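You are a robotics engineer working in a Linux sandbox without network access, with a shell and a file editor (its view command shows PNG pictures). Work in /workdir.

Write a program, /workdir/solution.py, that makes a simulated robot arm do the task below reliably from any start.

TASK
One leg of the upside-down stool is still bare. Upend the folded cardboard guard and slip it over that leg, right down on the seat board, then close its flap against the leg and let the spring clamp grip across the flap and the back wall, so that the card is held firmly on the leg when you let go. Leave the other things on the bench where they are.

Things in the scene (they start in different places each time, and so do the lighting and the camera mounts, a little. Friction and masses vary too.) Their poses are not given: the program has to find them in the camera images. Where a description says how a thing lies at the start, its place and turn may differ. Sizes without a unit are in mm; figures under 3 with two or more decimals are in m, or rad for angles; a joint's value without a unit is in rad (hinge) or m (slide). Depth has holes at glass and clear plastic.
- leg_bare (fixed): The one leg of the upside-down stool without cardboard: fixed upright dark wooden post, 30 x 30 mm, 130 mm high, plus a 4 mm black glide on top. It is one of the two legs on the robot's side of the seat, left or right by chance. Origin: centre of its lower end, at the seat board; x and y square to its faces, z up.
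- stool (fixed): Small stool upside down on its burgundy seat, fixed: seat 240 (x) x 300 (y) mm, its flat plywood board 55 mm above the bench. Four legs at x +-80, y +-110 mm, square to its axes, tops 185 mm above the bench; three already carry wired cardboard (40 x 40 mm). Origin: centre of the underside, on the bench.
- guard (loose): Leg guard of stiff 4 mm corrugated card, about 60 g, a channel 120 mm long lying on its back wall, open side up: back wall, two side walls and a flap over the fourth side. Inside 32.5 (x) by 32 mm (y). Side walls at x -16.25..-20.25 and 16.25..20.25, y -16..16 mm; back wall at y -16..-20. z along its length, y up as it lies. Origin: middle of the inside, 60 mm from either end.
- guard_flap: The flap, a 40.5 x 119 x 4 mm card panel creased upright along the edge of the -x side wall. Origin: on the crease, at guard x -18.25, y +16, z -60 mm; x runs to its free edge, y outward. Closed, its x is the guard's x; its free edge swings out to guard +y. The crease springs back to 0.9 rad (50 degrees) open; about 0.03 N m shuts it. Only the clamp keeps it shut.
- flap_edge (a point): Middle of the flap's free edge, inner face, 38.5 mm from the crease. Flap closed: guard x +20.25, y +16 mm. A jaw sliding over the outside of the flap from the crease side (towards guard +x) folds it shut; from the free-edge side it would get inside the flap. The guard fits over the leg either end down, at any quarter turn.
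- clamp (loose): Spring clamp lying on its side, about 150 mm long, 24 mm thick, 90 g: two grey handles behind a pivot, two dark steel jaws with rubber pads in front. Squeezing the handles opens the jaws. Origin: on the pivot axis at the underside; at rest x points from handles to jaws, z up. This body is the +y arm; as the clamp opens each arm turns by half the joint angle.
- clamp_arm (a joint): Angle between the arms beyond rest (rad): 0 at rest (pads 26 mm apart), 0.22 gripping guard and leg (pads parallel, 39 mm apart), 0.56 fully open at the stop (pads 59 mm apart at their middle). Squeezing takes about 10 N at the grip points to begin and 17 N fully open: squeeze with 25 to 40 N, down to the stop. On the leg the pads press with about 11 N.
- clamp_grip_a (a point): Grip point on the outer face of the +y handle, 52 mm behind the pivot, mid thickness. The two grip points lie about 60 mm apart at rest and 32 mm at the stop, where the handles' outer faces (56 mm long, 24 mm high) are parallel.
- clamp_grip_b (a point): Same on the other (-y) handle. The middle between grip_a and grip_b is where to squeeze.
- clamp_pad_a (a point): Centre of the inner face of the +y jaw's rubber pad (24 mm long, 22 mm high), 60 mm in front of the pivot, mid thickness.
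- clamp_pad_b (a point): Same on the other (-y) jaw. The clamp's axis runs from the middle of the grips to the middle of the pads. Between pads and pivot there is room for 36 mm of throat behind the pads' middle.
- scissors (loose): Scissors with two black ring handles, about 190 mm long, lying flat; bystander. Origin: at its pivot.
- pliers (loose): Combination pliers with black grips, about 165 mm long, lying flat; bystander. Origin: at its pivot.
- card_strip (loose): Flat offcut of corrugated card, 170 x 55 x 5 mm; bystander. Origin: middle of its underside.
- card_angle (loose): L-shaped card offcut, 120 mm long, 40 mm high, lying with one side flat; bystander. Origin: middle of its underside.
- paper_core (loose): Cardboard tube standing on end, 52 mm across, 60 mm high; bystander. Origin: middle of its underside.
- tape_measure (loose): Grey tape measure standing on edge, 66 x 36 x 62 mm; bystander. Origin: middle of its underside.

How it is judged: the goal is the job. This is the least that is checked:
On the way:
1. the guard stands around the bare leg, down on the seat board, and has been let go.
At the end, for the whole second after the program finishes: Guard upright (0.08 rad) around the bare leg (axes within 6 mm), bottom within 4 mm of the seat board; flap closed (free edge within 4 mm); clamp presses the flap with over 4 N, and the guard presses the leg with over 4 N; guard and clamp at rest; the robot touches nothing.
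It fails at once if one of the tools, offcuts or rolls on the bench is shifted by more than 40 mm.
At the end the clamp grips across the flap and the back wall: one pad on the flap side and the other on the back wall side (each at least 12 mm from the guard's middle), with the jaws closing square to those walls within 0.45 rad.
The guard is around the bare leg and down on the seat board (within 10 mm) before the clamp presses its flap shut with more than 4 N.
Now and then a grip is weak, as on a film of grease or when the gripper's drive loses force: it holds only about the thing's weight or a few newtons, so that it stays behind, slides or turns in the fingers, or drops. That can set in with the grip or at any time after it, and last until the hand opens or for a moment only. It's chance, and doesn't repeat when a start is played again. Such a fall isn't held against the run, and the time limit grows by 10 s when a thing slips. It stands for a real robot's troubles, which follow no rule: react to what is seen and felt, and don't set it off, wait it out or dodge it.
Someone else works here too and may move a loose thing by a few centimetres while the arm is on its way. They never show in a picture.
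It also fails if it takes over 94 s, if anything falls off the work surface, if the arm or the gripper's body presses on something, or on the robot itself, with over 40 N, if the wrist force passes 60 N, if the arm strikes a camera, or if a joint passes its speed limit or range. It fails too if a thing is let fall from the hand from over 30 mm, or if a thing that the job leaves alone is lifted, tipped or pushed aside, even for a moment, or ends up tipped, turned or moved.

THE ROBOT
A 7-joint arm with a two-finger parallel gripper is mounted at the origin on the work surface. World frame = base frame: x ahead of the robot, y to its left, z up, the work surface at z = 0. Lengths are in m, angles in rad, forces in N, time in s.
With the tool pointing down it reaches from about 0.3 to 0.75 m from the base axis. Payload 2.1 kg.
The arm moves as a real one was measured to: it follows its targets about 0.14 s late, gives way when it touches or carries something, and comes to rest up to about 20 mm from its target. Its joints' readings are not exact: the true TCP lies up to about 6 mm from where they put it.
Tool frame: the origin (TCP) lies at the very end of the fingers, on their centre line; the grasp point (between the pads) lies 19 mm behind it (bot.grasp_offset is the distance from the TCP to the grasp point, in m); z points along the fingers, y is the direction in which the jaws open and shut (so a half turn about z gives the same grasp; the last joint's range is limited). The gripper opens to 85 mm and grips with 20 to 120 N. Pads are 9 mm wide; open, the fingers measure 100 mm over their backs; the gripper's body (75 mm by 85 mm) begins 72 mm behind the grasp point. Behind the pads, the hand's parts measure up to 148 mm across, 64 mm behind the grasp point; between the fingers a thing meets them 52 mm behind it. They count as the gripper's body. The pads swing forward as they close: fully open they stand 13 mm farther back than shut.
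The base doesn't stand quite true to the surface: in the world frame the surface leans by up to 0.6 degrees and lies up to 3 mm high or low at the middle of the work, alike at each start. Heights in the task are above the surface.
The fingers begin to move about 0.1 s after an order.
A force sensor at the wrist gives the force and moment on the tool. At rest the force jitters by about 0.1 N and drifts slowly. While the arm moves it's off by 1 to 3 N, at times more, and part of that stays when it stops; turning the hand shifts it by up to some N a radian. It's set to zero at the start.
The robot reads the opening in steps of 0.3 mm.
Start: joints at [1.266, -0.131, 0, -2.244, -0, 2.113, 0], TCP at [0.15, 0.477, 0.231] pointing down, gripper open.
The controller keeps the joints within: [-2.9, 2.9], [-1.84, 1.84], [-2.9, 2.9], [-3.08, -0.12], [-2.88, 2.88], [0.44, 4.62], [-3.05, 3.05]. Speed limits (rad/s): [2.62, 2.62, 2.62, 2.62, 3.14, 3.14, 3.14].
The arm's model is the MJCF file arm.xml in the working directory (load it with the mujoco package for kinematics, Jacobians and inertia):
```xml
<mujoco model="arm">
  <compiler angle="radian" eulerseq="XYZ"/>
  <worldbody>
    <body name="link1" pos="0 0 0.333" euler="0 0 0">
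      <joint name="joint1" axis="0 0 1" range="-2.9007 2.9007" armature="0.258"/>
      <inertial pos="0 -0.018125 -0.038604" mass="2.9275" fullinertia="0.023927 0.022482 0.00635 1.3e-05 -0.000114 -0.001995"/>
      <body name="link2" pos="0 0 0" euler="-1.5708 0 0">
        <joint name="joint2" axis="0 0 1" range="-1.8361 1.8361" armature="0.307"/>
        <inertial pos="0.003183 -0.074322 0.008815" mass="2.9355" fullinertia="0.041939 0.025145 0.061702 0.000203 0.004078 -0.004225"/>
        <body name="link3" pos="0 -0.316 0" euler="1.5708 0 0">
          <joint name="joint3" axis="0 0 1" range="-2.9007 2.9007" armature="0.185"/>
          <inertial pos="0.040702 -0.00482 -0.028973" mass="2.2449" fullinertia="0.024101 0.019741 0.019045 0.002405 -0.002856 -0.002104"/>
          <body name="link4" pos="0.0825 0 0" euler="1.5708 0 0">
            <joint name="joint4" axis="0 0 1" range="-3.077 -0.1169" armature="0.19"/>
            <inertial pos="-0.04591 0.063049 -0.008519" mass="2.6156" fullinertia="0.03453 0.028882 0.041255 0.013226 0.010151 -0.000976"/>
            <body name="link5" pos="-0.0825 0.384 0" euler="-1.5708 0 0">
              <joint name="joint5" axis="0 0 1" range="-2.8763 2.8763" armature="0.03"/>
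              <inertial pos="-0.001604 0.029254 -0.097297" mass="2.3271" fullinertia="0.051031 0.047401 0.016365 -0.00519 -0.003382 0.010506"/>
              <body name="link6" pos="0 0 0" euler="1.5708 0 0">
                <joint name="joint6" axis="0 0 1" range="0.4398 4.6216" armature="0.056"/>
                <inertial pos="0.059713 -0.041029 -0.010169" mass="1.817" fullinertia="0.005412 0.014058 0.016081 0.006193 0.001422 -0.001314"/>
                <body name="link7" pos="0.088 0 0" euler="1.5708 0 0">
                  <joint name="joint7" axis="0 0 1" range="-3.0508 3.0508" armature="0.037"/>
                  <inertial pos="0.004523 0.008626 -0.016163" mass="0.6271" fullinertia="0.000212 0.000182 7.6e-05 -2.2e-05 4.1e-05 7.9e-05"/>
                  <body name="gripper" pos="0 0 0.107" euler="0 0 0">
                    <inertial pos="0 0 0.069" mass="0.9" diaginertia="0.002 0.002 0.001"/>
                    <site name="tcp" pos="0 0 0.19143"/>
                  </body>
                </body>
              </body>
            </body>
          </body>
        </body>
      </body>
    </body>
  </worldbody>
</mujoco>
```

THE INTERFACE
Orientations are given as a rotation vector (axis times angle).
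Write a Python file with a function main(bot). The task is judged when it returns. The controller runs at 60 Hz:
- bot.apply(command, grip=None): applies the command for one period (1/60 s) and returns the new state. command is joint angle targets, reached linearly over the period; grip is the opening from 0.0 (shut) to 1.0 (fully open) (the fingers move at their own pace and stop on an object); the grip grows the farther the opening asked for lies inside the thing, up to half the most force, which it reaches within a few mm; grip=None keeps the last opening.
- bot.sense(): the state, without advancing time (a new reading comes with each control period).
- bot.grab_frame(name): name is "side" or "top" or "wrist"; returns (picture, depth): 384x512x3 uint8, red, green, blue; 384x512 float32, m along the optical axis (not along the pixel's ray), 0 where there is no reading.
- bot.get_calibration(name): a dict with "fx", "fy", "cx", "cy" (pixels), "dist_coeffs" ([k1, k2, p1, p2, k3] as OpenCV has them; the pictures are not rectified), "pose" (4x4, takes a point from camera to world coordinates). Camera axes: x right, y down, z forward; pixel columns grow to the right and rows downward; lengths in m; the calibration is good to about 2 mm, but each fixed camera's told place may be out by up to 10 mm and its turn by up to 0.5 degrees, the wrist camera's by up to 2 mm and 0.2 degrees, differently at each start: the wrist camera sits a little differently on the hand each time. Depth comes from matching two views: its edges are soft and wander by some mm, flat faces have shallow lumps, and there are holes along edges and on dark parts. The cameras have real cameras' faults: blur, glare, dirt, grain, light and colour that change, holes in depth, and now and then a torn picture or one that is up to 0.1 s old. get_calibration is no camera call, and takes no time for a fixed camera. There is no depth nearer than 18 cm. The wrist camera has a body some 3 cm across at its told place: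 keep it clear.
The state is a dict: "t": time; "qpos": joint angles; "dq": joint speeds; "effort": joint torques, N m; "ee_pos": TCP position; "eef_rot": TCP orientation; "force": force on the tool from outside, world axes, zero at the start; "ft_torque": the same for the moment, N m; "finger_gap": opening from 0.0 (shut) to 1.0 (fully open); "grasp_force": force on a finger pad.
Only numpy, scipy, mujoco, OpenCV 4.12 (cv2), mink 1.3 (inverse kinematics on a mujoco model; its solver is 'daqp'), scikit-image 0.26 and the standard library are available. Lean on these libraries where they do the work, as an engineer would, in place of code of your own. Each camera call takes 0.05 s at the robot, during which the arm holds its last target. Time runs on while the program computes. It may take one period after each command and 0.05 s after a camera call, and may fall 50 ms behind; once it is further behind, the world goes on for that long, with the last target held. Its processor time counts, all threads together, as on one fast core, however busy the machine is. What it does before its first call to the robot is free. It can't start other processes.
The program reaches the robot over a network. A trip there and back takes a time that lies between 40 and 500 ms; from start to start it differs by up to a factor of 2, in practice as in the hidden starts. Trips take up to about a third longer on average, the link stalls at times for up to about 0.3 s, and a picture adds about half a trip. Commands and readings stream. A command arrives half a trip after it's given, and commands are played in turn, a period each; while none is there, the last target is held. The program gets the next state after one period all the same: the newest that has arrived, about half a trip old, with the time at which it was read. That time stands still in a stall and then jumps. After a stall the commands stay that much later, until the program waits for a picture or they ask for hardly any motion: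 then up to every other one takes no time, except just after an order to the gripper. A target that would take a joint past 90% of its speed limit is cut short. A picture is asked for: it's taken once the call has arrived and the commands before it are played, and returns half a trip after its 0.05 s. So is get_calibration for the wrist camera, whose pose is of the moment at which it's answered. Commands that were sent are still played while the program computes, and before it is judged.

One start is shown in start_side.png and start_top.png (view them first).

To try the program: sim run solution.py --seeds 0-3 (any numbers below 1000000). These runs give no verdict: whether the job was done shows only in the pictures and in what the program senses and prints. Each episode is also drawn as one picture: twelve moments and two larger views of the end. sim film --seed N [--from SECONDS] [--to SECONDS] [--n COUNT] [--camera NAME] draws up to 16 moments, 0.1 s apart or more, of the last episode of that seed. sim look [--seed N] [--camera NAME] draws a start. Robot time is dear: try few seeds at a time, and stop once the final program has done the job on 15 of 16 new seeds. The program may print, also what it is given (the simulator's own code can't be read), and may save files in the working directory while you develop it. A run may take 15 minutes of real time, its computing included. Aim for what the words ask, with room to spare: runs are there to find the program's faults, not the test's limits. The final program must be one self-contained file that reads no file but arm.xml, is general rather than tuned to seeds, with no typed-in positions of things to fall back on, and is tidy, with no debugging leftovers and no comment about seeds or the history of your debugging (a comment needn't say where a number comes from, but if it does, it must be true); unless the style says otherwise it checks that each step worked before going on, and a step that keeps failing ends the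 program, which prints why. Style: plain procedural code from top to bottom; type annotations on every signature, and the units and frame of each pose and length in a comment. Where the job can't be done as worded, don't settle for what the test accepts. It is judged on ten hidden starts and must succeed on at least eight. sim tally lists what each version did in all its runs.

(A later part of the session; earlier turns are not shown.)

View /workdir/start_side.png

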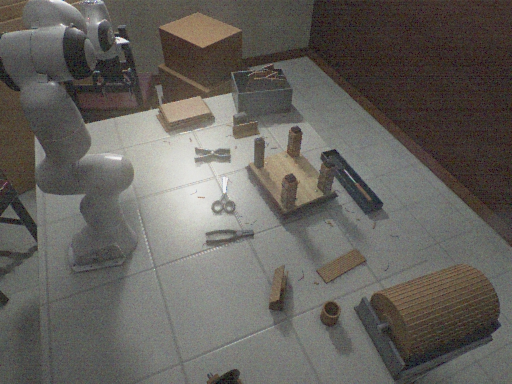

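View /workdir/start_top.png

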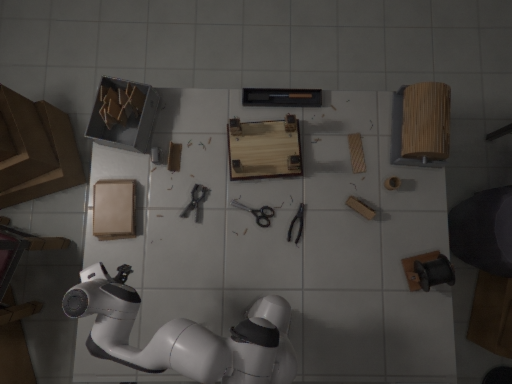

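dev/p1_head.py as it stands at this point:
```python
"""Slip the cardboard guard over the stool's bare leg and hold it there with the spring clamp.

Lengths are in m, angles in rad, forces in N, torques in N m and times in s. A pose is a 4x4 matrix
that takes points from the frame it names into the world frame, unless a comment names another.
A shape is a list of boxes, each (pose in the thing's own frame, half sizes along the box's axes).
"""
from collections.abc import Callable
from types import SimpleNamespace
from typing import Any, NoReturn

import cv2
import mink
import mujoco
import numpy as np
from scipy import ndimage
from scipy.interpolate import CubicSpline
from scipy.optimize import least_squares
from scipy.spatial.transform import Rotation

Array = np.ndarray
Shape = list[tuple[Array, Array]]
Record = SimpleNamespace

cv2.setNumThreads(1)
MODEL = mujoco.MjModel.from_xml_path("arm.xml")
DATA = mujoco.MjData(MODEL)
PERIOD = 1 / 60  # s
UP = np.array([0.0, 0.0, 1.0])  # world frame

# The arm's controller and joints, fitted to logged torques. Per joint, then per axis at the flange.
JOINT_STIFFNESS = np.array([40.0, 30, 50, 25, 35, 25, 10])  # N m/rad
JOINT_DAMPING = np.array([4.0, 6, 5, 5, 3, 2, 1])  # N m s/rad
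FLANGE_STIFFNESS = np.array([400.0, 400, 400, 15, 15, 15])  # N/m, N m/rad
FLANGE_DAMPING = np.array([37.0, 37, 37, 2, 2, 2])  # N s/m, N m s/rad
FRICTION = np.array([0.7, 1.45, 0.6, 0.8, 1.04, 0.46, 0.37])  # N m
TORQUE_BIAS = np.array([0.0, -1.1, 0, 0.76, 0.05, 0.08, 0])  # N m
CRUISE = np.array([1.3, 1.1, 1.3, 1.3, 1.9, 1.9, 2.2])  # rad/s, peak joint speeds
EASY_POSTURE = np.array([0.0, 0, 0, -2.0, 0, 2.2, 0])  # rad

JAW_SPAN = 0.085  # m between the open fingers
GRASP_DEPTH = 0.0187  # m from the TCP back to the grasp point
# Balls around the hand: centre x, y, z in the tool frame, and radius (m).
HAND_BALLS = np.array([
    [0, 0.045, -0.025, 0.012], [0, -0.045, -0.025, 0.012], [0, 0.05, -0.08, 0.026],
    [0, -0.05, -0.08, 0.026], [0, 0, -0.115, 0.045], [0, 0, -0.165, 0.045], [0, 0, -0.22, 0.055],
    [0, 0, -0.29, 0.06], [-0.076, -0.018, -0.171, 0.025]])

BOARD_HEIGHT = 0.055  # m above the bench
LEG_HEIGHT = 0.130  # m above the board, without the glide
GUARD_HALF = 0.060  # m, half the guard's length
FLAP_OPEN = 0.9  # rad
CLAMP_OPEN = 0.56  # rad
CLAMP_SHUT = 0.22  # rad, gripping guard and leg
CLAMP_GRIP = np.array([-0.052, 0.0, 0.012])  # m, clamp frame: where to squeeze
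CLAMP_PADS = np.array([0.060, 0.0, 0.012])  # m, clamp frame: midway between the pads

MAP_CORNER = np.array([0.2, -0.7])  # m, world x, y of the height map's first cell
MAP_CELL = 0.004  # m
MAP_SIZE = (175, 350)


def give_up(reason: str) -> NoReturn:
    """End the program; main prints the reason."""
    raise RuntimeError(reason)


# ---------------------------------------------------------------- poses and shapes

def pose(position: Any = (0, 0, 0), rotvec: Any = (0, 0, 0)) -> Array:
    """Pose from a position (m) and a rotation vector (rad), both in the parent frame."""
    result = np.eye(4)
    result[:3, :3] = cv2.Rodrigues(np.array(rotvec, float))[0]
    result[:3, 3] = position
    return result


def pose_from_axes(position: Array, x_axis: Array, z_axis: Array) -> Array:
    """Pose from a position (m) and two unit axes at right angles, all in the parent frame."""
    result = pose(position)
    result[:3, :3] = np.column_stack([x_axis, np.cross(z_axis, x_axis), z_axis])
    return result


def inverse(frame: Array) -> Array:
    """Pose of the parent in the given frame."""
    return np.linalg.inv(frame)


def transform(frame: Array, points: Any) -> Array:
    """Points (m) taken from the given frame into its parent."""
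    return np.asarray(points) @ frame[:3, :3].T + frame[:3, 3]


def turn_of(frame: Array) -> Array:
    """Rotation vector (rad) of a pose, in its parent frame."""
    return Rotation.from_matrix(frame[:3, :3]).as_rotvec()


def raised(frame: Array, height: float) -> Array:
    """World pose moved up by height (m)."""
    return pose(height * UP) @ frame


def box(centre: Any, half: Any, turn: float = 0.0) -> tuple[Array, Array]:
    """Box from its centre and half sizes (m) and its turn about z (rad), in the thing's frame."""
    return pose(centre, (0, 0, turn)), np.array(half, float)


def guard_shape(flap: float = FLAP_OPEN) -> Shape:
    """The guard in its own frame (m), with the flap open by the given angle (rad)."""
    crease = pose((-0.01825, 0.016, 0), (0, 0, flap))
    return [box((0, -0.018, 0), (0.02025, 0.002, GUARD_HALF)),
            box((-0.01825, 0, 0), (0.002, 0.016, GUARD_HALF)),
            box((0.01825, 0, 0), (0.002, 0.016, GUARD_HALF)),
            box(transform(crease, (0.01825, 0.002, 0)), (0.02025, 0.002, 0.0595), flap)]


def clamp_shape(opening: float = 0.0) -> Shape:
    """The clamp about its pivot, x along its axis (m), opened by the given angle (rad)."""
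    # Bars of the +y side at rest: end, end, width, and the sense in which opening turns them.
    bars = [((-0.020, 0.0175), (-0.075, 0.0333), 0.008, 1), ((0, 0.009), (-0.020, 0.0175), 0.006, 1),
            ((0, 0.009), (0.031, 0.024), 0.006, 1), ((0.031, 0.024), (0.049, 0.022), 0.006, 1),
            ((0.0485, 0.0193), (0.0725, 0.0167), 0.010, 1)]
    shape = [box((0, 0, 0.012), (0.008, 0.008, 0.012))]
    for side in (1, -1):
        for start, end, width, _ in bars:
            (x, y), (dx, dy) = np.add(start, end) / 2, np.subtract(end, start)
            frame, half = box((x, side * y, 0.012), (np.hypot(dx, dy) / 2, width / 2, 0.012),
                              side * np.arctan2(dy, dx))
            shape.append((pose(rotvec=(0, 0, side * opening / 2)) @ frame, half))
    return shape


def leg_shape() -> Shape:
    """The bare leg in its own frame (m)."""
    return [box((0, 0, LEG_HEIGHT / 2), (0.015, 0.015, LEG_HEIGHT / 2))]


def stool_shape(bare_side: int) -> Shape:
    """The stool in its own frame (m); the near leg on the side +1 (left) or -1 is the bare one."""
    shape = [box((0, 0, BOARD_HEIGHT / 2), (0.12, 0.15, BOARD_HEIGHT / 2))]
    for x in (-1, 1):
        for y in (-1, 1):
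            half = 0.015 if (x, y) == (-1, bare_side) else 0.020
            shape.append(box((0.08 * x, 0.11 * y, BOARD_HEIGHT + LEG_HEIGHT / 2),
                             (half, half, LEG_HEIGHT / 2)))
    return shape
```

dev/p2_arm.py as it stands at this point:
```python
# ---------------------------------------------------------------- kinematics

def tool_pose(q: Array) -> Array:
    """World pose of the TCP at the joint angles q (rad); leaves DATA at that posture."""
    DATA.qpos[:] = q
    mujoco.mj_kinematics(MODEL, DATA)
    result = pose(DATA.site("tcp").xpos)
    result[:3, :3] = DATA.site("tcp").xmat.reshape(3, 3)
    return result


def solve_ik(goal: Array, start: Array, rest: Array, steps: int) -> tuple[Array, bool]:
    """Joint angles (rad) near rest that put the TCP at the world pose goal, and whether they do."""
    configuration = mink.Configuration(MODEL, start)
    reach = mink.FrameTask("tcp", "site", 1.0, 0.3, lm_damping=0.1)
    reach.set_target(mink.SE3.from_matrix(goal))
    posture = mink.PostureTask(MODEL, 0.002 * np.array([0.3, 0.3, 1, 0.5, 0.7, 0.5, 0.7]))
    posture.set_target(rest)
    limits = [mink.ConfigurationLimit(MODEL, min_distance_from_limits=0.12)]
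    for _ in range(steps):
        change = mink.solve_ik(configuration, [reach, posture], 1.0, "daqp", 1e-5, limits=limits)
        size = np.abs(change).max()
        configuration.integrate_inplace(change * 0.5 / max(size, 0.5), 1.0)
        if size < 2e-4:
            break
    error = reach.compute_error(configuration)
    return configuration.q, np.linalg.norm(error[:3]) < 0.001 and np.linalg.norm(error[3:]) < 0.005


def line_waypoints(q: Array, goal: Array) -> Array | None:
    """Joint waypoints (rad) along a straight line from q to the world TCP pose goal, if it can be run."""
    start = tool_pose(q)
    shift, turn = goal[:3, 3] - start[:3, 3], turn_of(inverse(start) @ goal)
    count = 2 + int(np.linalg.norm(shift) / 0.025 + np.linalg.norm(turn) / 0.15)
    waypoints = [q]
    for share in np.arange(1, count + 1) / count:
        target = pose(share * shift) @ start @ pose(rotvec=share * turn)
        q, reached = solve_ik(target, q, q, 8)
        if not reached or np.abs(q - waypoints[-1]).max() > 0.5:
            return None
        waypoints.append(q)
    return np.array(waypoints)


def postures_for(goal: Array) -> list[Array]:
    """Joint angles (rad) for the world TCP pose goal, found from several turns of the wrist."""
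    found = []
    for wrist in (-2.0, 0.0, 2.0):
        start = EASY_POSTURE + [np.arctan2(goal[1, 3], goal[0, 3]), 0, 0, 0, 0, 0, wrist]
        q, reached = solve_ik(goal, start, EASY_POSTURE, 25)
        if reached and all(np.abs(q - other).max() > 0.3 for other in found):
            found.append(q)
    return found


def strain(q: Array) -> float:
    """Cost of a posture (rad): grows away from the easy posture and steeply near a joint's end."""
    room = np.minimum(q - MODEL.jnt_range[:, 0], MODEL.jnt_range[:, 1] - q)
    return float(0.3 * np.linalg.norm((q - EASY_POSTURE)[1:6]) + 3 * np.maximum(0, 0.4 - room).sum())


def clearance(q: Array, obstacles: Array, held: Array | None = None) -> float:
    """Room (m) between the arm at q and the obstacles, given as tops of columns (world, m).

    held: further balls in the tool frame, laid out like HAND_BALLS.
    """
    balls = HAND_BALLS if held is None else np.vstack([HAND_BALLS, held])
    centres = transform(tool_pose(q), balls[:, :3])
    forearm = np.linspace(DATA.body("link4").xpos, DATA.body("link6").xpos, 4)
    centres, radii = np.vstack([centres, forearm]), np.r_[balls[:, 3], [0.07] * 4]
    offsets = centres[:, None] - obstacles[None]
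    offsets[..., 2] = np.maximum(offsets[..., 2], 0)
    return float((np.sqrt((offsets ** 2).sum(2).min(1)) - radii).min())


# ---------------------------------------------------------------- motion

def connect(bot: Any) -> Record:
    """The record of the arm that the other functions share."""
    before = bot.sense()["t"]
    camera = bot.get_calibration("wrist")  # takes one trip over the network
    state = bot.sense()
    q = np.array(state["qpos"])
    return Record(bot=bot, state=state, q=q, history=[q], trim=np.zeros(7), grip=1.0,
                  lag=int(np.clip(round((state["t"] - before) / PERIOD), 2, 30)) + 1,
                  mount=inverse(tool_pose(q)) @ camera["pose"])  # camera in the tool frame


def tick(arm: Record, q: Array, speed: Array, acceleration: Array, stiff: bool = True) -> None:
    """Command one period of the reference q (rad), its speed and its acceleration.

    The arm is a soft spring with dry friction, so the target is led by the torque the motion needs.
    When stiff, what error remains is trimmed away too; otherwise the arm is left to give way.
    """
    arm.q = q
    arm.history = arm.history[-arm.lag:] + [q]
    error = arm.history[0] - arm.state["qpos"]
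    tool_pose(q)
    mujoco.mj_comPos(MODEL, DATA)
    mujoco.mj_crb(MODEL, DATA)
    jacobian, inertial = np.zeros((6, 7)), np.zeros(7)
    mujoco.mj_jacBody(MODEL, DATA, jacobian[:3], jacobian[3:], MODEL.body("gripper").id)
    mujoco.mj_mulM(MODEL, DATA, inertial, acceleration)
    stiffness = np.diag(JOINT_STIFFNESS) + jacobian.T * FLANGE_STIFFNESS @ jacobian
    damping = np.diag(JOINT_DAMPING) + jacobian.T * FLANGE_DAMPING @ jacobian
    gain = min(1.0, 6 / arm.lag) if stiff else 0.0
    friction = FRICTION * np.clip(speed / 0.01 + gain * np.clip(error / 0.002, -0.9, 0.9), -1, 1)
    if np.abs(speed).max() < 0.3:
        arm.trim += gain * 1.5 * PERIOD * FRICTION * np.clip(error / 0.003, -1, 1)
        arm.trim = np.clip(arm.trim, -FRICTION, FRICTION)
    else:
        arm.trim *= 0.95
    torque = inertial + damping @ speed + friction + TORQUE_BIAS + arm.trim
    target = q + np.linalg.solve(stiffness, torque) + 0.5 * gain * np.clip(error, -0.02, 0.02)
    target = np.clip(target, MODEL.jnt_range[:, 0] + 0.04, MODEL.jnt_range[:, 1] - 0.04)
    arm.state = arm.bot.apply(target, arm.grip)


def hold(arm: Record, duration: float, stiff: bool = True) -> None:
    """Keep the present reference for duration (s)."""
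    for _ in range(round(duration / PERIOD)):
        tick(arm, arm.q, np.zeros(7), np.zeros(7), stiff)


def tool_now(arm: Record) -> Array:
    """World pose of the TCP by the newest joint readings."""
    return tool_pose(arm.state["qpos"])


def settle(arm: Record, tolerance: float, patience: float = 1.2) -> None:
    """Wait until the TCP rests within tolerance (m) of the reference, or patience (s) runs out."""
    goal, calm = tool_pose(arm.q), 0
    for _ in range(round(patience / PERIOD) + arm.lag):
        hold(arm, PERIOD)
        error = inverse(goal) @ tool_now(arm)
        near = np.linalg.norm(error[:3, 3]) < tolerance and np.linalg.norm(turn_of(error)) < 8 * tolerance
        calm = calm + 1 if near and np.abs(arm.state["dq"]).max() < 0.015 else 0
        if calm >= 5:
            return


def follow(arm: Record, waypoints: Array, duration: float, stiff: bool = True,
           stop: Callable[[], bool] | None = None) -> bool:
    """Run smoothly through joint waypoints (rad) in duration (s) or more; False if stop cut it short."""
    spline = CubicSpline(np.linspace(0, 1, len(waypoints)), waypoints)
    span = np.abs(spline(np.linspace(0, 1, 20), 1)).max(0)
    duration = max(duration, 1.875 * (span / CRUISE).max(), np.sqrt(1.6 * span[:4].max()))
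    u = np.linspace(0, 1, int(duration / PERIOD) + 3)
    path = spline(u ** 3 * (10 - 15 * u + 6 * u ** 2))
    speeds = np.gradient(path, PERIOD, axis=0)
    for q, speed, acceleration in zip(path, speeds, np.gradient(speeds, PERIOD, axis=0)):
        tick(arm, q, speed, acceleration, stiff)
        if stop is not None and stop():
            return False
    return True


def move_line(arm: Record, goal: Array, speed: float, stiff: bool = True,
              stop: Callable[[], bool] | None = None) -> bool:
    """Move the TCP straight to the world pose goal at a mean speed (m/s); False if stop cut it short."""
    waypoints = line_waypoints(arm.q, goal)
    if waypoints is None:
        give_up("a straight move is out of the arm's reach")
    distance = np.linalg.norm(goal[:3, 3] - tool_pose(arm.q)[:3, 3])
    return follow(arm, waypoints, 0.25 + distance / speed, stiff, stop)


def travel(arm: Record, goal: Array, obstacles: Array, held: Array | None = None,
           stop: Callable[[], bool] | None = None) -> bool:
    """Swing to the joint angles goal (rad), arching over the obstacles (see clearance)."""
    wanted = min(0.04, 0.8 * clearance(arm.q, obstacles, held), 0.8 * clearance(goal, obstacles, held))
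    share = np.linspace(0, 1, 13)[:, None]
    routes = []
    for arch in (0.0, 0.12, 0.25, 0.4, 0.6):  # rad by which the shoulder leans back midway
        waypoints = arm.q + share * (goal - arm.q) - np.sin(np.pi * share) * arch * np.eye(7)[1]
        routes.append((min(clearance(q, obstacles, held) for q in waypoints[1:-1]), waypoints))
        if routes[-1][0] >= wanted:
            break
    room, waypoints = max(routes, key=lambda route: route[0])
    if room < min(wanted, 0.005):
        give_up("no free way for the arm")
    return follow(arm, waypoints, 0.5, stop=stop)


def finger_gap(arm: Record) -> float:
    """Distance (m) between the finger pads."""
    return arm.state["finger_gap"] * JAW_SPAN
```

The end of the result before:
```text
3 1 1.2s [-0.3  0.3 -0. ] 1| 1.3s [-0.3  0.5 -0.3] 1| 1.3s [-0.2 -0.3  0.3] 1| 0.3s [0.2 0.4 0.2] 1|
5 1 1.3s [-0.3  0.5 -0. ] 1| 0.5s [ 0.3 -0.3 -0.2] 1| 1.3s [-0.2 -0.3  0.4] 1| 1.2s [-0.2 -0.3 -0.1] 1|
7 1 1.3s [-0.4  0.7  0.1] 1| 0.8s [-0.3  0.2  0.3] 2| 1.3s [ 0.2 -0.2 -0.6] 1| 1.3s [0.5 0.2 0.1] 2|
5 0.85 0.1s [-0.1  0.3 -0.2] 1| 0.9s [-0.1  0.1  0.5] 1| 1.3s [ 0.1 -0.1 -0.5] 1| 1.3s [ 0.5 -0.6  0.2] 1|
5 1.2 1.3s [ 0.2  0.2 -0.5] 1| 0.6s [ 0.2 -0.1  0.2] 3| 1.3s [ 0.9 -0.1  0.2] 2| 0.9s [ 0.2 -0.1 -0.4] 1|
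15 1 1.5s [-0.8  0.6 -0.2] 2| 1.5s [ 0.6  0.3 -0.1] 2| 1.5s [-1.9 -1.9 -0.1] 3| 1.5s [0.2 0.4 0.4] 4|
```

```bash
cd /workdir; sed -i 's/, 0.008, 1)/, 0.008)/; s/, 0.006, 1)/, 0.006)/g; s/, 0.010, 1)/, 0.010)/; s/for start, end, width, _ in bars/for start, end, width in bars/; s/at rest: end, end, width, and the sense in which opening turns them./at rest, handle first and pad last: one end, the other end, width./' dev/p1_head.py
cat > dev/p3_vision.py <<'E'
# ---------------------------------------------------------------- pictures

def make_view(picture: Array, depth: Array, calibration: dict[str, Any], camera: Array) -> Record:
    """Rectified picture and depth (m) with their world points (m); camera is its world pose."""
    matrix = np.array([[calibration["fx"], 0, calibration["cx"]],
                       [0, calibration["fy"], calibration["cy"]], [0, 0, 1]])
    maps = cv2.initUndistortRectifyMap(matrix, np.array(calibration["dist_coeffs"]), None, matrix,
                                       depth.shape[::-1], cv2.CV_32FC1)
    depth = cv2.remap(depth, *maps, cv2.INTER_NEAREST)
    picture = cv2.remap(cv2.medianBlur(picture, 3), *maps, cv2.INTER_LINEAR,
                        borderMode=cv2.BORDER_REPLICATE)
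    rows, columns = np.nonzero(depth)
    rays = np.column_stack([columns, rows, np.ones(len(rows))]) @ np.linalg.inv(matrix).T
    return Record(picture=picture, depth=depth, matrix=matrix, camera=camera, eye=camera[:3, 3],
                  points=transform(camera, rays * depth[rows, columns, None]))


def look(arm: Record, name: str = "wrist") -> Record:
    """A view from the named camera; the arm must be at rest."""
    picture, depth = arm.bot.grab_frame(name)
    arm.state = arm.bot.sense()
    calibration = arm.lens if name == "wrist" else arm.bot.get_calibration(name)
    view = make_view(picture, depth, calibration,
                     tool_now(arm) @ arm.mount if name == "wrist" else calibration["pose"])
    view.tool = tool_now(arm)
    return view


def project(view: Record, points: Array) -> tuple[Array, Array]:
    """Pixels (column, row) and depths (m) of world points (m)."""
    local = transform(inverse(view.camera), points)
    return (local @ view.matrix.T)[:, :2] / local[:, 2:], local[:, 2]


def thinned(points: Array, count: int) -> Array:
    """About count of the points, evenly picked."""
    return points[::max(1, len(points) // count)]


def bench_plane(points: Array) -> Array:
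    """(a, b, c) of the bench's plane z = a x + b y + c among world points (m)."""
    points = thinned(points[np.abs(points[:, 2]) < 0.025], 3000)
    if len(points) < 200:
        return np.zeros(3)
    terms = np.column_stack([points[:, :2], np.ones(len(points))])
    plane = np.array([0, 0, np.median(points[:, 2])])
    for band in (0.010, 0.005, 0.003):  # m
        on = np.abs(points[:, 2] - terms @ plane) < band
        plane = np.linalg.lstsq(terms[on], points[on, 2])[0]
    return plane


def heights(points: Array, plane: Array) -> Array:
    """Heights (m) of world points above a plane from bench_plane."""
    return points[..., 2] - points[..., :2] @ plane[:2] - plane[2]


def map_cells(points: Array) -> tuple[Array, Array]:
    """Height map cell of each world point (m), and which of them lie on the map."""
    cells = np.floor((points[:, :2] - MAP_CORNER) / MAP_CELL).astype(int)
    return cells, ((cells >= 0) & (cells < MAP_SIZE)).all(1)


def height_map(views: list[Record]) -> Array:
    """Greatest height (m) above the bench seen in each cell; -1 where nothing was seen."""
    result = np.full(MAP_SIZE, -1.0)
    for view in views:
        cells, inside = map_cells(view.points)
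        above = heights(view.points[inside], bench_plane(view.points))
        np.maximum.at(result, tuple(cells[inside].T), above)
    return result


# ---------------------------------------------------------------- fitting shapes to depth

def faces_of(shape: Shape) -> tuple[Array, Array, Array]:
    """All faces of a shape, in its frame: centres (m), axes as rows (normal last), half sizes (m)."""
    centres, axes, halves = [], [], []
    for frame, half in shape:
        for order in ([1, 2, 0], [2, 0, 1], [0, 1, 2]):
            for sign in (1, -1):
                axes.append(frame[:3, order].T * [[1], [1], [sign]])
                centres.append(frame[:3, 3] + axes[-1][2] * half[order[2]])
                halves.append(half[order] * [1, 1, 0])
    return np.array(centres), np.array(axes), np.array(halves)


def facing(shape: Shape, eye: Array) -> tuple[Array, Array, Array]:
    """The faces (see faces_of) that are turned towards the eye (m, in the shape's frame)."""
    centres, axes, halves = faces_of(shape)
    keep = ((eye - centres) * axes[:, 2]).sum(1) > 0
    return centres[keep], axes[keep], halves[keep]


def face_distances(faces: tuple[Array, Array, Array], points: Array) -> Array:
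    """Distance (m) from each point to the nearest of the faces, all in one frame; below 0 behind it."""
    centres, axes, halves = faces
    local = (points @ axes.reshape(-1, 3).T).reshape(len(points), -1, 3) - (axes @ centres[..., None])[..., 0]
    squares = (np.maximum(np.abs(local) - halves, 0) ** 2).sum(2)
    rows, nearest = np.arange(len(points)), squares.argmin(1)
    return np.copysign(np.sqrt(squares[rows, nearest]), local[rows, nearest, 2])


def hidden(shape: Shape, eye: Array, points: Array) -> Array:
    """Which points the shape hides from the eye (m, all in the shape's frame)."""
    result = np.zeros(len(points), bool)
    for frame, half in shape:
        back = inverse(frame)
        start = transform(back, eye)
        ray = transform(back, points) - start + 1e-12
        near, far = (-(half - 2e-4) - start) / ray, (half - 2e-4 - start) / ray
        enter, leave = np.minimum(near, far).max(1), np.maximum(near, far).min(1)
        result |= (enter < leave) & (enter < 1) & (leave > 0)
    return result


def inside(shape: Shape, frame: Array, points: Array, margin: float) -> Array:
    """Which world points (m) lie within margin (m) of the shape at the world pose frame."""
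    result = np.zeros(len(points), bool)
    for part, half in shape:
        result |= (np.abs(transform(inverse(frame @ part), points)) < half + margin).all(1)
    return result


def nudged(frame: Array, change: Array) -> Array:
    """World pose shifted by change[:3] (m) and turned in place by change[3:] (rad), world axes."""
    result = pose(frame[:3, 3] + change[:3], change[3:])
    result[:3, :3] = result[:3, :3] @ frame[:3, :3]
    return result


def fit_flat(shape: Shape, start: Array, points: Array, eye: Array) -> Array:
    """World pose of a shape, slid and turned in the level from start, that fits world points (m)."""
    faces = facing(shape, transform(inverse(start), eye))
    points = thinned(points, 300)

    def moved(x: Array) -> Array:
        return nudged(start, np.array([x[0], x[1], 0, 0, 0, x[2]]))

    def residuals(x: Array) -> Array:
        return face_distances(faces, transform(inverse(moved(x)), points))

    return moved(least_squares(residuals, np.zeros(3), loss="soft_l1", f_scale=0.0015,
                               x_scale=[0.01, 0.01, 0.2], ftol=1e-3, max_nfev=15).x)


def support(view: Record, shape: Shape, frame: Array, tolerance: float) -> tuple[float, float]:
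    """Shares of the shape's visible surface at the world pose frame that the depth confirms to within
    tolerance (m), and that it refutes by seeing through it."""
    eye = transform(inverse(frame), view.eye)
    samples = []
    for centre, axes, half in zip(*facing(shape, eye)):
        squareness = axes[2] @ (eye - centre) / np.linalg.norm(eye - centre)
        if squareness > 0.3:
            u, v = (np.linspace(-size, size, 2 * max(1, int(size / 0.003)) + 1)[1::2] for size in half[:2])
            samples.append((centre + u[:, None, None] * axes[0] + v[None, :, None] * axes[1]).reshape(-1, 3))
    samples = np.vstack(samples)
    pixels, expected = project(view, transform(frame, samples[~hidden(shape, eye, samples)]))
    measured = ndimage.map_coordinates(view.depth, pixels.T[::-1], order=0)
    return (float(np.mean(np.abs(measured - expected) < tolerance)),
            float(np.mean(measured > expected + 2 * tolerance)))


# ---------------------------------------------------------------- finding things

def find_stool(views: list[Record]) -> tuple[Array, int]:
    """World pose of the stool, and the side of its bare leg (see stool_shape)."""
    above = height_map(views)
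    signs = ((above > 0.04).astype(np.float32) - ((above > -0.5) & (above < 0.02)))
    grid = (np.mgrid[-55:56, -55:56] * MAP_CELL).transpose(1, 2, 0)
    best = (0.0, np.eye(4))
    for yaw in np.arange(-0.75, 0.76, 0.075):
        outside = (np.abs(grid @ pose(rotvec=yaw * UP)[:2, :2]) - [0.12, 0.15]).max(2)
        template = (outside < 0).astype(np.float32) - ((outside > 0) & (outside < 0.03))
        scores = cv2.filter2D(signs, -1, template, borderType=cv2.BORDER_CONSTANT)
        cell = np.array(np.unravel_index(scores.argmax(), MAP_SIZE))
        if scores.max() > best[0]:
            best = (scores.max(), pose([*(MAP_CORNER + (cell + 0.5) * MAP_CELL), 0], yaw * UP))
    view = max(views, key=lambda view: support(view, stool_shape(1), best[1], 0.01)[0])
    plane = bench_plane(view.points)
    start = raised(best[1], -heights(best[1][:3, 3], plane))
    points = view.points[heights(view.points, plane) > 0.02]
    points = points[inside(stool_shape(1), start, points, 0.02)]
    points = points[np.abs(heights(points, plane) - BOARD_HEIGHT) > 0.006]
    fits = []
    for side in (1, -1):
        shape = stool_shape(side)
        frame = fit_flat(shape, start, points, view.eye)
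        misfit = face_distances(facing(shape, transform(inverse(frame), view.eye)),
                                transform(inverse(frame), thinned(points, 2000)))
        fits.append((np.minimum(np.abs(misfit), 0.005).mean(), side, frame))
    print('stool', [(f[0], f[1]) for f in fits], best[0])  #DBG
    _, side, frame = min(fits, key=lambda fit: fit[0])
    if support(view, stool_shape(side), frame, 0.006)[0] < 0.3:
        give_up("the stool was not found")
    return frame, side


def loose_heaps(view: Record, world: Record) -> list[Record]:
    """Separate heaps of world points (m) that stand on the bench or on the seat board.

    Each has the world height of what it stands on, its own height above that, and the centre, sides
    and yaw of the rectangle around it.
    """
    plane = bench_plane(view.points)
    above = heights(view.points, plane)
    points = view.points[(above > 0.012) & (above < 0.2) & map_cells(view.points)[1]]
    points = thinned(points, 15000)
    points = points[~inside(stool_shape(world.bare_side), world.stool, points, 0.009)]
    cells = tuple(map_cells(points)[0].T)
    counts = np.zeros(MAP_SIZE)
    np.add.at(counts, cells, 1)
    labels = ndimage.label(ndimage.binary_dilation(counts > 0), np.ones((3, 3)))[0][cells]
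    heaps = []
    for label in np.nonzero(np.bincount(labels) > 60)[0]:
        heap = points[labels == label]
        centre, sides, degrees = cv2.minAreaRect(heap[:, :2].astype(np.float32))
        floor = -heights(np.array([*centre, 0]), plane)
        if (np.abs(transform(inverse(world.stool), [*centre, 0])[:2]) < [0.12, 0.15]).all():
            floor += BOARD_HEIGHT
        heaps.append(Record(points=heap, centre=np.array(centre), length=max(sides), width=min(sides),
                            yaw=np.radians(degrees + 90 * (sides[1] > sides[0])), floor=floor,
                            height=np.percentile(heap[:, 2], 97) - floor))
    return heaps


def best_match(view: Record, shape: Shape, trials: list[tuple[Record, Array]]) -> tuple[float, Array]:
    """Score (0 to 1) and world pose of the best fit among the trials, each a heap and a starting pose."""
    best = (0.0, np.eye(4))
    for heap, start in trials:
        frame = fit_flat(shape, start, heap.points, view.eye)
        misfit = face_distances(facing(shape, transform(inverse(frame), view.eye)),
                                transform(inverse(frame), thinned(heap.points, 500)))
        confirmed, refuted = support(view, shape, frame, 0.006)
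        score = np.mean(np.abs(misfit) < 0.003) * np.sqrt(confirmed) * (1 - refuted)
        print('   trial', np.round([*heap.centre, heap.length, heap.width, heap.height, np.mean(np.abs(misfit) < 0.003), confirmed, refuted, score], 3))  #DBG
        best = max(best, (float(score), frame), key=lambda match: match[0])
    return best


def find_guard(view: Record, world: Record) -> tuple[float, Array]:
    """Score (0 to 1) and world pose of the guard lying on its back wall."""
    trials = []
    for heap in loose_heaps(view, world):
        if 0.08 < heap.length < 0.2 and heap.width < 0.12 and 0.045 < heap.height < 0.08:
            for yaw in (heap.yaw, heap.yaw + np.pi):
                along = np.array([np.cos(yaw), np.sin(yaw), 0])
                trials.append((heap, pose_from_axes([*heap.centre, heap.floor + 0.02],
                                                    np.cross(UP, along), along)))
    return best_match(view, guard_shape(FLAP_OPEN - 0.04), trials)


def find_clamp(view: Record, world: Record) -> tuple[float, Array]:
    """Score (0 to 1) and world pose of the clamp lying on its side."""
    trials = []
    for heap in loose_heaps(view, world):
        if 0.1 < heap.length < 0.2 and 0.04 < heap.width < 0.12 and 0.016 < heap.height < 0.035:
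            for yaw in heap.yaw + np.array([-0.15, 0.15, np.pi - 0.15, np.pi + 0.15]):
                trials.append((heap, pose([*heap.centre, heap.floor], yaw * UP)))
    return best_match(view, clamp_shape(), trials)


E
sed -i 's/history=\[q\], trim=np.zeros(7), grip=1.0,/history=[q], trim=np.zeros(7), grip=1.0, lens=camera,/' dev/p2_arm.py
cat > dev/t1.py <<'E'
exec(''.join(open(f'dev/{p}.py').read() for p in('p1_head','p2_arm','p3_vision')))
import pickle,glob,time
np.set_printoptions(precision=4,suppress=True,linewidth=150)
for f in sorted(glob.glob('data/ex*')):
    log,fr=pickle.load(open(f,'rb'));t=time.time()
    V=[make_view(F['im'],F['dp'],F['c'],F['c']['pose']) for F in fr]
    print('t',time.time()-t);t=time.time()
    st,side=find_stool(V[5:9]);print(st[:3,3],turn_of(st),side,time.time()-t)
    w=Record(stool=st,bare_side=side)
    for i in range(3,10):
      for fn in (find_guard,find_clamp):
        t=time.time();s,T=fn(V[i],w)
        if s:print(i,fn.__name__,round(s,2),T[:3,3],np.arctan2(T[1,0],T[0,0]),time.time()-t)
E
OMP_NUM_THREADS=1 OPENBLAS_NUM_THREADS=1 python dev/t1.py
```

```text
t 2.5719103813171387
stool [(np.float64(0.0025181748772892323), 1), (np.float64(0.002104819637172765), -1)] 4306.0
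[0.652  0.0503 0.0005] [0.     0.     0.2821] -1 0.5248394012451172
   trial [0.674 0.618 0.1   0.005 0.059 0.777 0.369 0.24  0.358]
   trial [0.674 0.618 0.1   0.005 0.059 0.228 0.13  0.236 0.063]
3 find_guard 0.36 [0.6606 0.6283 0.018 ] 2.949754211431416 0.05860161781311035
   trial [0.454 0.285 0.129 0.077 0.025 0.884 0.731 0.038 0.726]
   trial [0.454 0.285 0.129 0.077 0.025 0.869 0.75  0.    0.753]
   trial [0.454 0.285 0.129 0.077 0.025 0.672 0.519 0.269 0.354]
   trial [0.454 0.285 0.129 0.077 0.025 0.675 0.519 0.288 0.346]
3 find_clamp 0.75 [ 0.4706  0.2828 -0.0004] 0.23618682045224237 0.13406038284301758
   trial [0.45  0.279 0.113 0.075 0.025 0.952 0.702 0.    0.797]
   trial [0.45  0.279 0.113 0.075 0.025 0.948 0.647 0.    0.763]
   trial [0.45  0.279 0.113 0.075 0.025 0.693 0.487 0.158 0.407]
   trial [0.45  0.279 0.113 0.075 0.025 0.696 0.487 0.158 0.409]
4 find_clamp 0.8 [0.4695 0.2837 0.    ] 0.2657137192860222 0.1213526725769043
   trial [0.47  0.278 0.155 0.076 0.025 0.725 0.788 0.038 0.619]
   trial [0.47  0.278 0.155 0.076 0.025 0.702 0.692 0.096 0.528]
   trial [0.47  0.278 0.155 0.076 0.025 0.486 0.404 0.423 0.178]
   trial [0.47  0.278 0.155 0.076 0.025 0.501 0.423 0.385 0.2  ]
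5 find_clamp 0.62 [ 0.4735  0.286  -0.0005] 0.25574324638643614 0.13809442520141602
   trial [0.47  0.283 0.152 0.08  0.025 0.778 0.834 0.028 0.691]
   trial [0.47  0.283 0.152 0.08  0.025 0.779 0.821 0.028 0.687]
   trial [0.47  0.283 0.152 0.08  0.025 0.53  0.559 0.221 0.309]
   trial [0.47  0.283 0.152 0.08  0.025 0.53  0.559 0.228 0.306]
6 find_clamp 0.69 [ 0.4716  0.2861 -0.0004] 0.2556277720982882 0.11795496940612793
   trial [ 0.511 -0.347  0.138  0.056  0.066  0.323  0.358  0.015  0.191]
   trial [ 0.511 -0.347  0.138  0.056  0.066  0.943  0.877  0.006  0.878]
7 find_guard 0.88 [ 0.5085 -0.3398  0.0211] -0.2713445056795922 0.053963422775268555
   trial [ 0.515 -0.337  0.127  0.056  0.066  0.318  0.536  0.     0.233]
   trial [ 0.515 -0.337  0.127  0.056  0.066  0.953  0.91   0.017  0.893]
8 find_guard 0.89 [ 0.5089 -0.3371  0.0212] -0.2822071550088429 0.05006837844848633
   trial [ 0.503 -0.34   0.115  0.037  0.066  0.331  0.514  0.019  0.232]
   trial [ 0.503 -0.34   0.115  0.037  0.066  0.998  0.884  0.     0.938]
9 find_guard 0.94 [ 0.507  -0.3419  0.0215] -0.2799888746041482 0.047011375427246094
t 1.9527254104614258
stool [(np.float64(0.002654751227543207), 1), (np.float64(0.0023667771759934247), -1)] 4130.0
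[ 0.6362 -0.057   0.0024] [ 0.      0.     -0.2518] -1 0.5319175720214844
   trial [0.674 0.618 0.095 0.006 0.055 0.842 0.349 0.205 0.396]
   trial [0.674 0.618 0.095 0.006 0.055 0.818 0.342 0.    0.479]
3 find_guard 0.48 [0.6893 0.5995 0.0204] -0.23453230785278592 0.05844688415527344
   trial [0.539 0.342 0.096 0.051 0.064 0.37  0.394 0.    0.232]
   trial [0.539 0.342 0.096 0.051 0.064 0.948 0.542 0.004 0.695]
5 find_guard 0.69 [0.5449 0.3281 0.0216] 0.6017252781663119 0.05410146713256836
   trial [0.545 0.34  0.14  0.061 0.065 0.372 0.536 0.023 0.266]
   trial [0.545 0.34  0.14  0.061 0.065 0.919 0.842 0.05  0.802]
6 find_guard 0.8 [0.5418 0.3325 0.0224] 0.5886775826796412 0.04652547836303711
   trial [ 0.498 -0.342  0.154  0.082  0.025  0.543  0.59   0.15   0.354]
   trial [ 0.498 -0.342  0.154  0.082  0.025  0.538  0.594  0.15   0.353]
   trial [ 0.498 -0.342  0.154  0.082  0.025  0.807  0.94   0.009  0.776]
   trial [ 0.498 -0.342  0.154  0.082  0.025  0.807  0.936  0.009  0.774]
7 find_clamp 0.78 [ 0.4975 -0.3392  0.003 ] -0.1454692235530804 0.10614848136901855
   trial [ 0.498 -0.34   0.157  0.077  0.025  0.505  0.483  0.333  0.234]
   trial [ 0.498 -0.34   0.157  0.077  0.025  0.502  0.467  0.333  0.229]
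   trial [ 0.498 -0.34   0.157  0.077  0.025  0.743  0.767  0.067  0.607]
   trial [ 0.498 -0.34   0.157  0.077  0.025  0.736  0.633  0.1    0.527]
8 find_clamp 0.61 [ 0.4996 -0.34    0.0033] -0.16298602962707462 0.10601472854614258
   trial [ 0.497 -0.34   0.155  0.074  0.025  0.561  0.539  0.197  0.331]
   trial [ 0.497 -0.34   0.155  0.074  0.025  0.557  0.592  0.197  0.344]
   trial [ 0.497 -0.34   0.155  0.074  0.025  0.852  0.926  0.     0.82 ]
   trial [ 0.497 -0.34   0.155  0.074  0.025  0.827  0.912  0.     0.789]
9 find_clamp 0.82 [ 0.4973 -0.3405  0.0031] -0.15870735587018422 0.12571930885314941
```

```bash
cd /workdir; cat > dev/p4_v1.py <<'E'
def guard_grasp(tilt):
    along, cam = np.array([0, -np.sin(tilt), -np.cos(tilt)]), np.array([0, np.cos(tilt), -np.sin(tilt)])
    return pose_from_axes(np.array([0, 0.004, 0.042]) + GRASP_DEPTH * along, -cam, along)
def obstacles_of(above):
    coarse = cv2.dilate(above, np.ones((3, 3)))[1::3, 1::3]
    cells = np.argwhere(coarse > 0.008)
    return np.column_stack([MAP_CORNER + (3 * cells + 1.5) * MAP_CELL, coarse[tuple(cells.T)]])
def say(arm,*a): print('%.1f'%arm.state['t'],*a)
def err(arm): 
    e=inverse(tool_pose(arm.q))@tool_now(arm);return np.round(1000*np.r_[(tool_now(arm)-tool_pose(arm.q))[:3,3],turn_of(e)],1)
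def main(bot):
    np.set_printoptions(precision=4,suppress=True,linewidth=150)
    arm = connect(bot); top = look(arm, 'top'); top.points = top.points[top.points[:, 0] > 0.28]
    views = []
    for b in (0.6, 0, -0.6):
        T = pose(rotvec=b * UP) @ pose((0.45, 0, 0.34), (0, -0.31, 0)) @ pose(rotvec=(np.pi, 0, 0))
        q = solve_ik(T, EASY_POSTURE + b*np.eye(7)[0], EASY_POSTURE + b*np.eye(7)[0], 25)[0]
        follow(arm, np.array([arm.q, q]), .5); settle(arm, .004, .4); views.append(look(arm))
    stool, side = find_stool(views); world = Record(stool=stool, bare_side=side)
    above = height_map(views); t = height_map([top]); above = np.where((above < -.5) & (t > .03), t, above)
    obs = obstacles_of(above)
    sg, G = max((find_guard(v, world) for v in views), key=lambda m: m[0])
    sc, C = max((find_clamp(v, world) for v in views), key=lambda m: m[0])
    say(arm, stool[:3,3], turn_of(stool), side, sg, G[:3,3], G[:3,2], sc, C[:3,3], C[:3,0])
    obs2 = obs[~inside([box((0,0,0),(.03,.2,.07))], G, obs, .01)]
    opts = []
    for end in (1, -1):
        g = pose(rotvec=(0, np.pi * (end < 0), 0)) @ guard_grasp(np.pi / 4)
        for q in postures_for(G @ g @ pose((-.02, 0, -.11))):
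            w = line_waypoints(q, G @ g)
            if w is None: continue
            c = min(clearance(x, obs2) for x in w); print('pick', end, q, c, strain(w[-1]))
            opts.append((strain(w[-1]) + 50 * max(0, .03 - c), q, g))
    _, q, g = min(opts, key=lambda o: o[0])
    travel(arm, q, obs); settle(arm, .003); v = look(arm); s, G2 = find_guard(v, world); say(arm, 'guard', s, G2[:3,3]-G[:3,3], err(arm)); G = G2
    move_line(arm, G @ g, .1); settle(arm, .001); say(arm, 'at', err(arm), arm.state['force'])
    for gap in (.045, .041, .040, .039, .038):
        arm.grip = gap / JAW_SPAN; hold(arm, .6 if gap>.044 else .3, False); say(arm, gap, finger_gap(arm), arm.state['grasp_force'])
    move_line(arm, raised(G @ g, .12), .15); settle(arm,.003); look(arm)
    leg = stool @ pose((-.08, .11 * side, BOARD_HEIGHT))
    hand = 1 if (inverse(g)[:3, :3] @ [0, 0, 1])[2] < 0 else -1
    # guard x along stool +x
    S = pose((0, 0, GUARD_HALF), (np.pi * (hand < 0), 0, 0))
    held = np.column_stack([transform(inverse(g), [[0, .01, z] for z in (-.04, 0, .04)]), [.04] * 3])
    hov = lambda dx, dy, dz: leg @ pose((dx, 0, dz)) @ S @ pose((0, dy, 0)) @ g
    q = min(postures_for(hov(-.045, .02, .17)), key=strain); say(arm, 'hand', hand, q)
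    travel(arm, q, obs2, held); settle(arm, .002); v = look(arm); say(arm, err(arm))
    pts = v.points[inside(leg_shape(), leg, v.points, .012) & (v.points[:,2] > leg[2,3]+.015)]
    leg2 = fit_flat(leg_shape(), leg, pts, v.eye); say(arm, 'leg', len(pts), (inverse(leg) @ leg2)[:3, 3], turn_of(inverse(leg) @ leg2)); leg[:3,3] = leg2[:3,3]
    look(arm)
    move_line(arm, hov(0, .04, .17), .1); settle(arm, .002); look(arm)
    move_line(arm, hov(0, -.0015, .145), .1); settle(arm, .0006); say(arm, 'hover', err(arm), arm.state['force']); look(arm)
    move_line(arm, hov(0, -.0015, .115), .04); hold(arm, .3); say(arm, 'in', err(arm), arm.state['force']); look(arm)
    for dx in (.003, -.003, .006, -.006):
        if tool_now(arm)[2,3] - tool_pose(arm.q)[2,3] < .004: break
        move_line(arm, hov(dx, -.0015, .115), .01); hold(arm, .3); say(arm, 'search', dx, err(arm), arm.state['force'])
    else: return
    off = inverse(leg) @ tool_now(arm) @ inverse(g); say(arm, 'found at', off[:3,3])
    move_line(arm, hov(off[0,3], 0, -.002), .07, False); hold(arm, .4, False); say(arm, 'down', err(arm), arm.state['force']); look(arm)
    arm.grip = 1; hold(arm, .6, False); move_line(arm, tool_pose(arm.q) @ pose((0, 0, -.12)), .15); settle(arm,.003); look(arm)
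    g = pose_from_axes(CLAMP_GRIP - [0,0,.008], np.array([-1., 0, 0]), -UP)
    q = min(postures_for(raised(C @ g, .13)), key=strain)
    travel(arm, q, obs2); settle(arm, .003); s, C2 = find_clamp(look(arm), world); say(arm, 'clamp', s, C2[:3,3]-C[:3,3], q); C = C2
    move_line(arm, C @ g, .1); settle(arm, .001); say(arm, 'at', err(arm), arm.state['force'])
    for gap in np.linspace(.065,.034,50): arm.grip = gap / JAW_SPAN; hold(arm, PERIOD, False)
    for gap in (.034, .032, .031, .030):
        arm.grip = gap / JAW_SPAN; hold(arm, .3, False); say(arm, gap, finger_gap(arm), arm.state['grasp_force'], arm.state['force'])
    look(arm)
    move_line(arm, raised(C @ g, .12), .15); settle(arm,.003); look(arm)
    put = lambda dx, dz: leg @ pose(np.array([dx, 0, .06 + dz]) - CLAMP_PADS) @ g
    held = np.column_stack([transform(inverse(g), [[x, 0, .012] for x in (0, .05)]), [.035] * 2])
    q = min(postures_for(put(-.06, .1)), key=lambda q: strain(q) + .2*abs(q - arm.q).max()); say(arm, q)
    travel(arm, q, obs2, held); settle(arm, .003); look(arm)
    move_line(arm, put(-.05, 0), .1); settle(arm, .002); look(arm)
    move_line(arm, put(.008, 0), .05); settle(arm, .002); say(arm, 'pushed', err(arm), arm.state['force']); look(arm)
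    for gap in np.linspace(.03,.06,50): arm.grip = gap / JAW_SPAN; hold(arm, PERIOD, False)
    arm.grip = 1; hold(arm, .4, False); look(arm); move_line(arm, put(.008, .13), .15); settle(arm,.003); look(arm); hold(arm,2); look(arm); say(arm,'end')
E
cat > dev/rec.py <<'E'

_main = main
def main(bot):
    import pickle,os,traceback
    log,fr=[],[]
    class R:
        grasp_offset=bot.grasp_offset
        def sense(s):return bot.sense()
        def apply(s,c,grip=None):
            st=bot.apply(c,grip);log.append((np.array(c),st,grip));return st
        def get_calibration(s,n):
            c=bot.get_calibration(n);cal[n]=c;cal[n+'_s']=bot.sense();return c
        def grab_frame(s,n):
            im,dp=bot.grab_frame(n);fr.append(dict(n=n,im=im,dp=dp,s=bot.sense()));return im,dp
    cal={}
    np.set_printoptions(precision=4,suppress=True,linewidth=170)
    try:_main(R())
    except Exception:traceback.print_exc(file=__import__('sys').stdout)
    name='data/r%04d.pkl'%(len([f for f in os.listdir('data') if f[0]=='r']))
    while os.path.exists(name):name=name[:-4]+'b.pkl'
    pickle.dump((log,fr,cal),open(name,'wb'));print('saved',name)
E
cat > dev/mont.py <<'E'
import pickle,sys,cv2,numpy as np
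log,fr,cal=pickle.load(open(sys.argv[1],'rb'));ids=eval(sys.argv[2]) if len(sys.argv)>2 else range(len(fr));dep=len(sys.argv)>3;t=[]
for i in ids:
    if i>=len(fr):break
    F=fr[i];im=F['im'][...,::-1].copy();cv2.putText(im,'%d t=%.1f'%(i,F['s']['t']),(5,20),0,.6,(0,255,255),1);t.append(im)
    if dep:
        d=F['dp'];dv=cv2.applyColorMap(np.clip((d-.17)/.3*255,0,255).astype('u1'),cv2.COLORMAP_TURBO);dv[d==0]=0;t.append(dv)
while len(t)%4:t.append(t[0]*0)
cv2.imwrite('pics/m.png',np.vstack([np.hstack(t[i:i+4]) for i in range(0,len(t),4)]))
E
cat dev/p1_head.py dev/p2_arm.py dev/p3_vision.py dev/p4_v1.py dev/rec.py > dev/run.py; sim run dev/run.py --seeds 1-2 | grep -v trial
```

```text
seed 1: ran (51.03 s, 0.78 s of it while the program computed)
  peaks (forces smoothed over 0.04 s; joint_speed as a share of its limit): {'wrist_N': 7.89, 'joint_speed': 0.69}
  printed:
    stool [(np.float64(0.0027340431569768584), 1), (np.float64(0.0021590845432415714), -1)] 5099.0
    5.2 [0.6513 0.05   0.0012] [0.     0.     0.2655] -1 0.8979646676473231 [ 0.5084 -0.3393  0.0225] [-0.2717 -0.9624  0.    ] 0.712629039521267 [0.4701 0.2871 0.001 ] [0.9716 0.2368 0.    ]
    pick 1 [-1.0228  0.9416  0.0658 -1.0784  0.5245  1.4743  0.7788] 0.004342179875775926 0.4047085054427305
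    pick -1 [-0.0553  0.4175 -0.0855 -1.9971 -0.8774  2.0704 -0.8554] -0.017737207780979147 0.35258041732413953
    pick -1 [-0.1848  1.004   0.2313 -1.2123  2.1575  4.5016  2.2467] -0.0475538057466361 1.3906007186106857
    8.6 guard 0.8640145288853874 [-0.0026  0.0033 -0.0009] [ 1.  -0.1 -0.8 -0.4 -1.3  0.4]
    10.6 at [ 0.5  0.3 -0.7 -1.9  2.  -0.2] [-1.184   0.8442  0.3487]
    11.2 0.045 0.04499824355971897 0.0
    11.5 0.041 0.04118021077283372 5.7782232749741524
    11.8 0.04 0.04008934426229509 10.108859792235307
    12.1 0.039 0.03954391100702576 27.14876838796272
    12.4 0.038 0.038998477751756445 46.26241065944214
    13.7 hand 1 [ 0.1015 -0.0811  0.091  -2.1451 -0.8598  1.9639  1.8866]
    16.4 [-0.4 -0.2 -0.4 -1.3 -1.9 -0.8]
    16.4 leg 3557 [-0.0042 -0.0006  0.    ] [ 0.      0.     -0.0356]
    19.4 hover [-0.2 -0.4  0.4  1.6 -2.3  0.7] [-1.2292  1.3036 -1.0975]
    20.9 in [-0.1  0.2 -0.2  1.7 -0.6  0.6] [-1.1948  1.4116 -1.1956]
    21.1 found at [ 0.0001 -0.0018  0.1749]
    23.4 down [ 1.8 -0.6  2.4 -3.9  3.8 -3.6] [-1.6018  1.6645  0.1934]
    30.1 clamp 0.871031746031746 [-0.0014 -0.0006 -0.0012] [ 0.5234  0.0073  0.0566 -2.3542 -0.0007  2.3615 -2.8001]
    32.5 at [ 0.2 -0.6  0.6  1.7 -0.3  1. ] [-0.4067  1.7229  0.233 ]
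    33.7 0.034 0.03436229508196721 14.831542802858166 [-0.7519  1.8371  6.2977]
    34.0 0.032 0.03245327868852459 15.158903896808624 [-0.7977  2.2502  4.9409]
    34.3 0.031 0.031362412177985945 15.675732493400574 [-0.9187  2.3165  6.5163]
    34.6 0.03 0.030544262295081965 22.518188059329987 [-1.2311  1.8756  5.8903]
    36.1 [-0.5339 -0.2611  0.2474 -2.435   0.0773  2.1801  2.5372]
    44.5 pushed [ 0.4  0.9 -0.8 -1.3  1.7 -2.8] [-0.186   2.1249 -1.0721]
    49.6 end
    saved data/r0001.pkl
seed 2: ran (44.78 s, 0.87 s of it while the program computed)
  peaks (forces smoothed over 0.04 s; joint_speed as a share of its limit): {'wrist_N': 7.63, 'joint_speed': 0.48}; upsets: ['guard was moved 19 mm at 7.8 s']
  printed:
    stool [(np.float64(0.0027327981584897272), 1), (np.float64(0.002279421171455834), -1)] 5262.0
    4.3 [ 0.6359 -0.0563  0.0038] [ 0.      0.     -0.2512] -1 0.8673305713335008 [0.5262 0.3411 0.025 ] [ 0.5582 -0.8297  0.    ] 0.6920332472874209 [ 0.5004 -0.3394  0.0049] [ 0.9883 -0.1528  0.    ]
    pick 1 [ 0.0656  0.6997  0.099  -1.5122  0.646   1.7696  0.8542] -0.001568495516059842 0.34626807857085323
    pick -1 [ 1.0412  0.6696 -0.0372 -1.5594 -0.6998  1.7857 -0.8412] -0.0026504817191713367 0.34944612913345013
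    9.0 guard 0.8825302820802283 [ 0.0191 -0.0128 -0.0053] [-0.3 -0.5 -0.1 -0.3  0.6  2.2]
    10.4 at [ 0.  -0.4 -0.7  0.5  1.8  0.9] [-0.5926 -0.1429 -0.2371]
    11.1 0.045 0.04499824355971897 0.0
    11.3 0.041 0.04118021077283372 5.167367497924715
    11.7 0.04 0.04036206088992974 12.114500547613716
    11.9 0.039 0.03954391100702576 27.012089899918692
    12.2 0.038 0.038998477751756445 45.66342573311431
    13.5 hand 1 [ 0.1303  0.0065  0.0167 -1.9963 -0.7109  1.6179  2.148 ]
    15.6 [ 0.2 -0.3 -0.5  0.7  1.2 -0.7]
    15.6 leg 3504 [-0.0008 -0.0032  0.    ] [ 0.      0.     -0.0299]
    18.7 hover [-0.2 -0.2 -0.6 -0.9  0.5 -0.2] [-0.414   0.4254 -0.5807]
    20.2 in [ 0.8  0.8 -0.9  1.7 -0.8 -1.6] [-0.0247  0.1592 -0.9701]
    20.3 found at [ 0.0006 -0.0005  0.1741]
    22.7 down [ 0.6  0.7  2.9 -1.9  4.9 -3.2] [-0.3574  0.0727 -0.1544]
    26.4 clamp 0.8612403136438569 [-0.0062 -0.0031 -0.0009] [-0.4203  0.1558 -0.2199 -2.1511  0.0456  2.3028  2.6269]
    28.4 at [-0.   0.5  0.4 -0.1 -0.8 -0.4] [-0.2951  0.3199 -0.0976]
    29.5 0.034 0.03436229508196721 14.379778057336807 [-0.5924  0.9982  4.9424]
    29.8 0.032 0.03218056206088993 14.732354432344437 [-0.2194  0.9405  3.6807]
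    30.1 0.031 0.031362412177985945 15.28154656291008 [-0.6252  1.3952  5.5346]
    30.4 0.03 0.030544262295081965 21.891784965991974 [-0.6316  1.0842  4.6655]
    31.8 [-0.8727 -0.5837  0.5712 -2.6314  0.3517  2.0964  2.8301]
    38.4 pushed [-0.1  0.9 -0.6 -1.2  1.8 -1.6] [-0.4859  0.634  -1.057 ]
    43.4 end
    saved data/r0000.pkl
seed 1 drawn, picture: /workdir/pics/film_4_1.png
seed 2 drawn, picture: /workdir/pics/film_4_2.png
2 run
```

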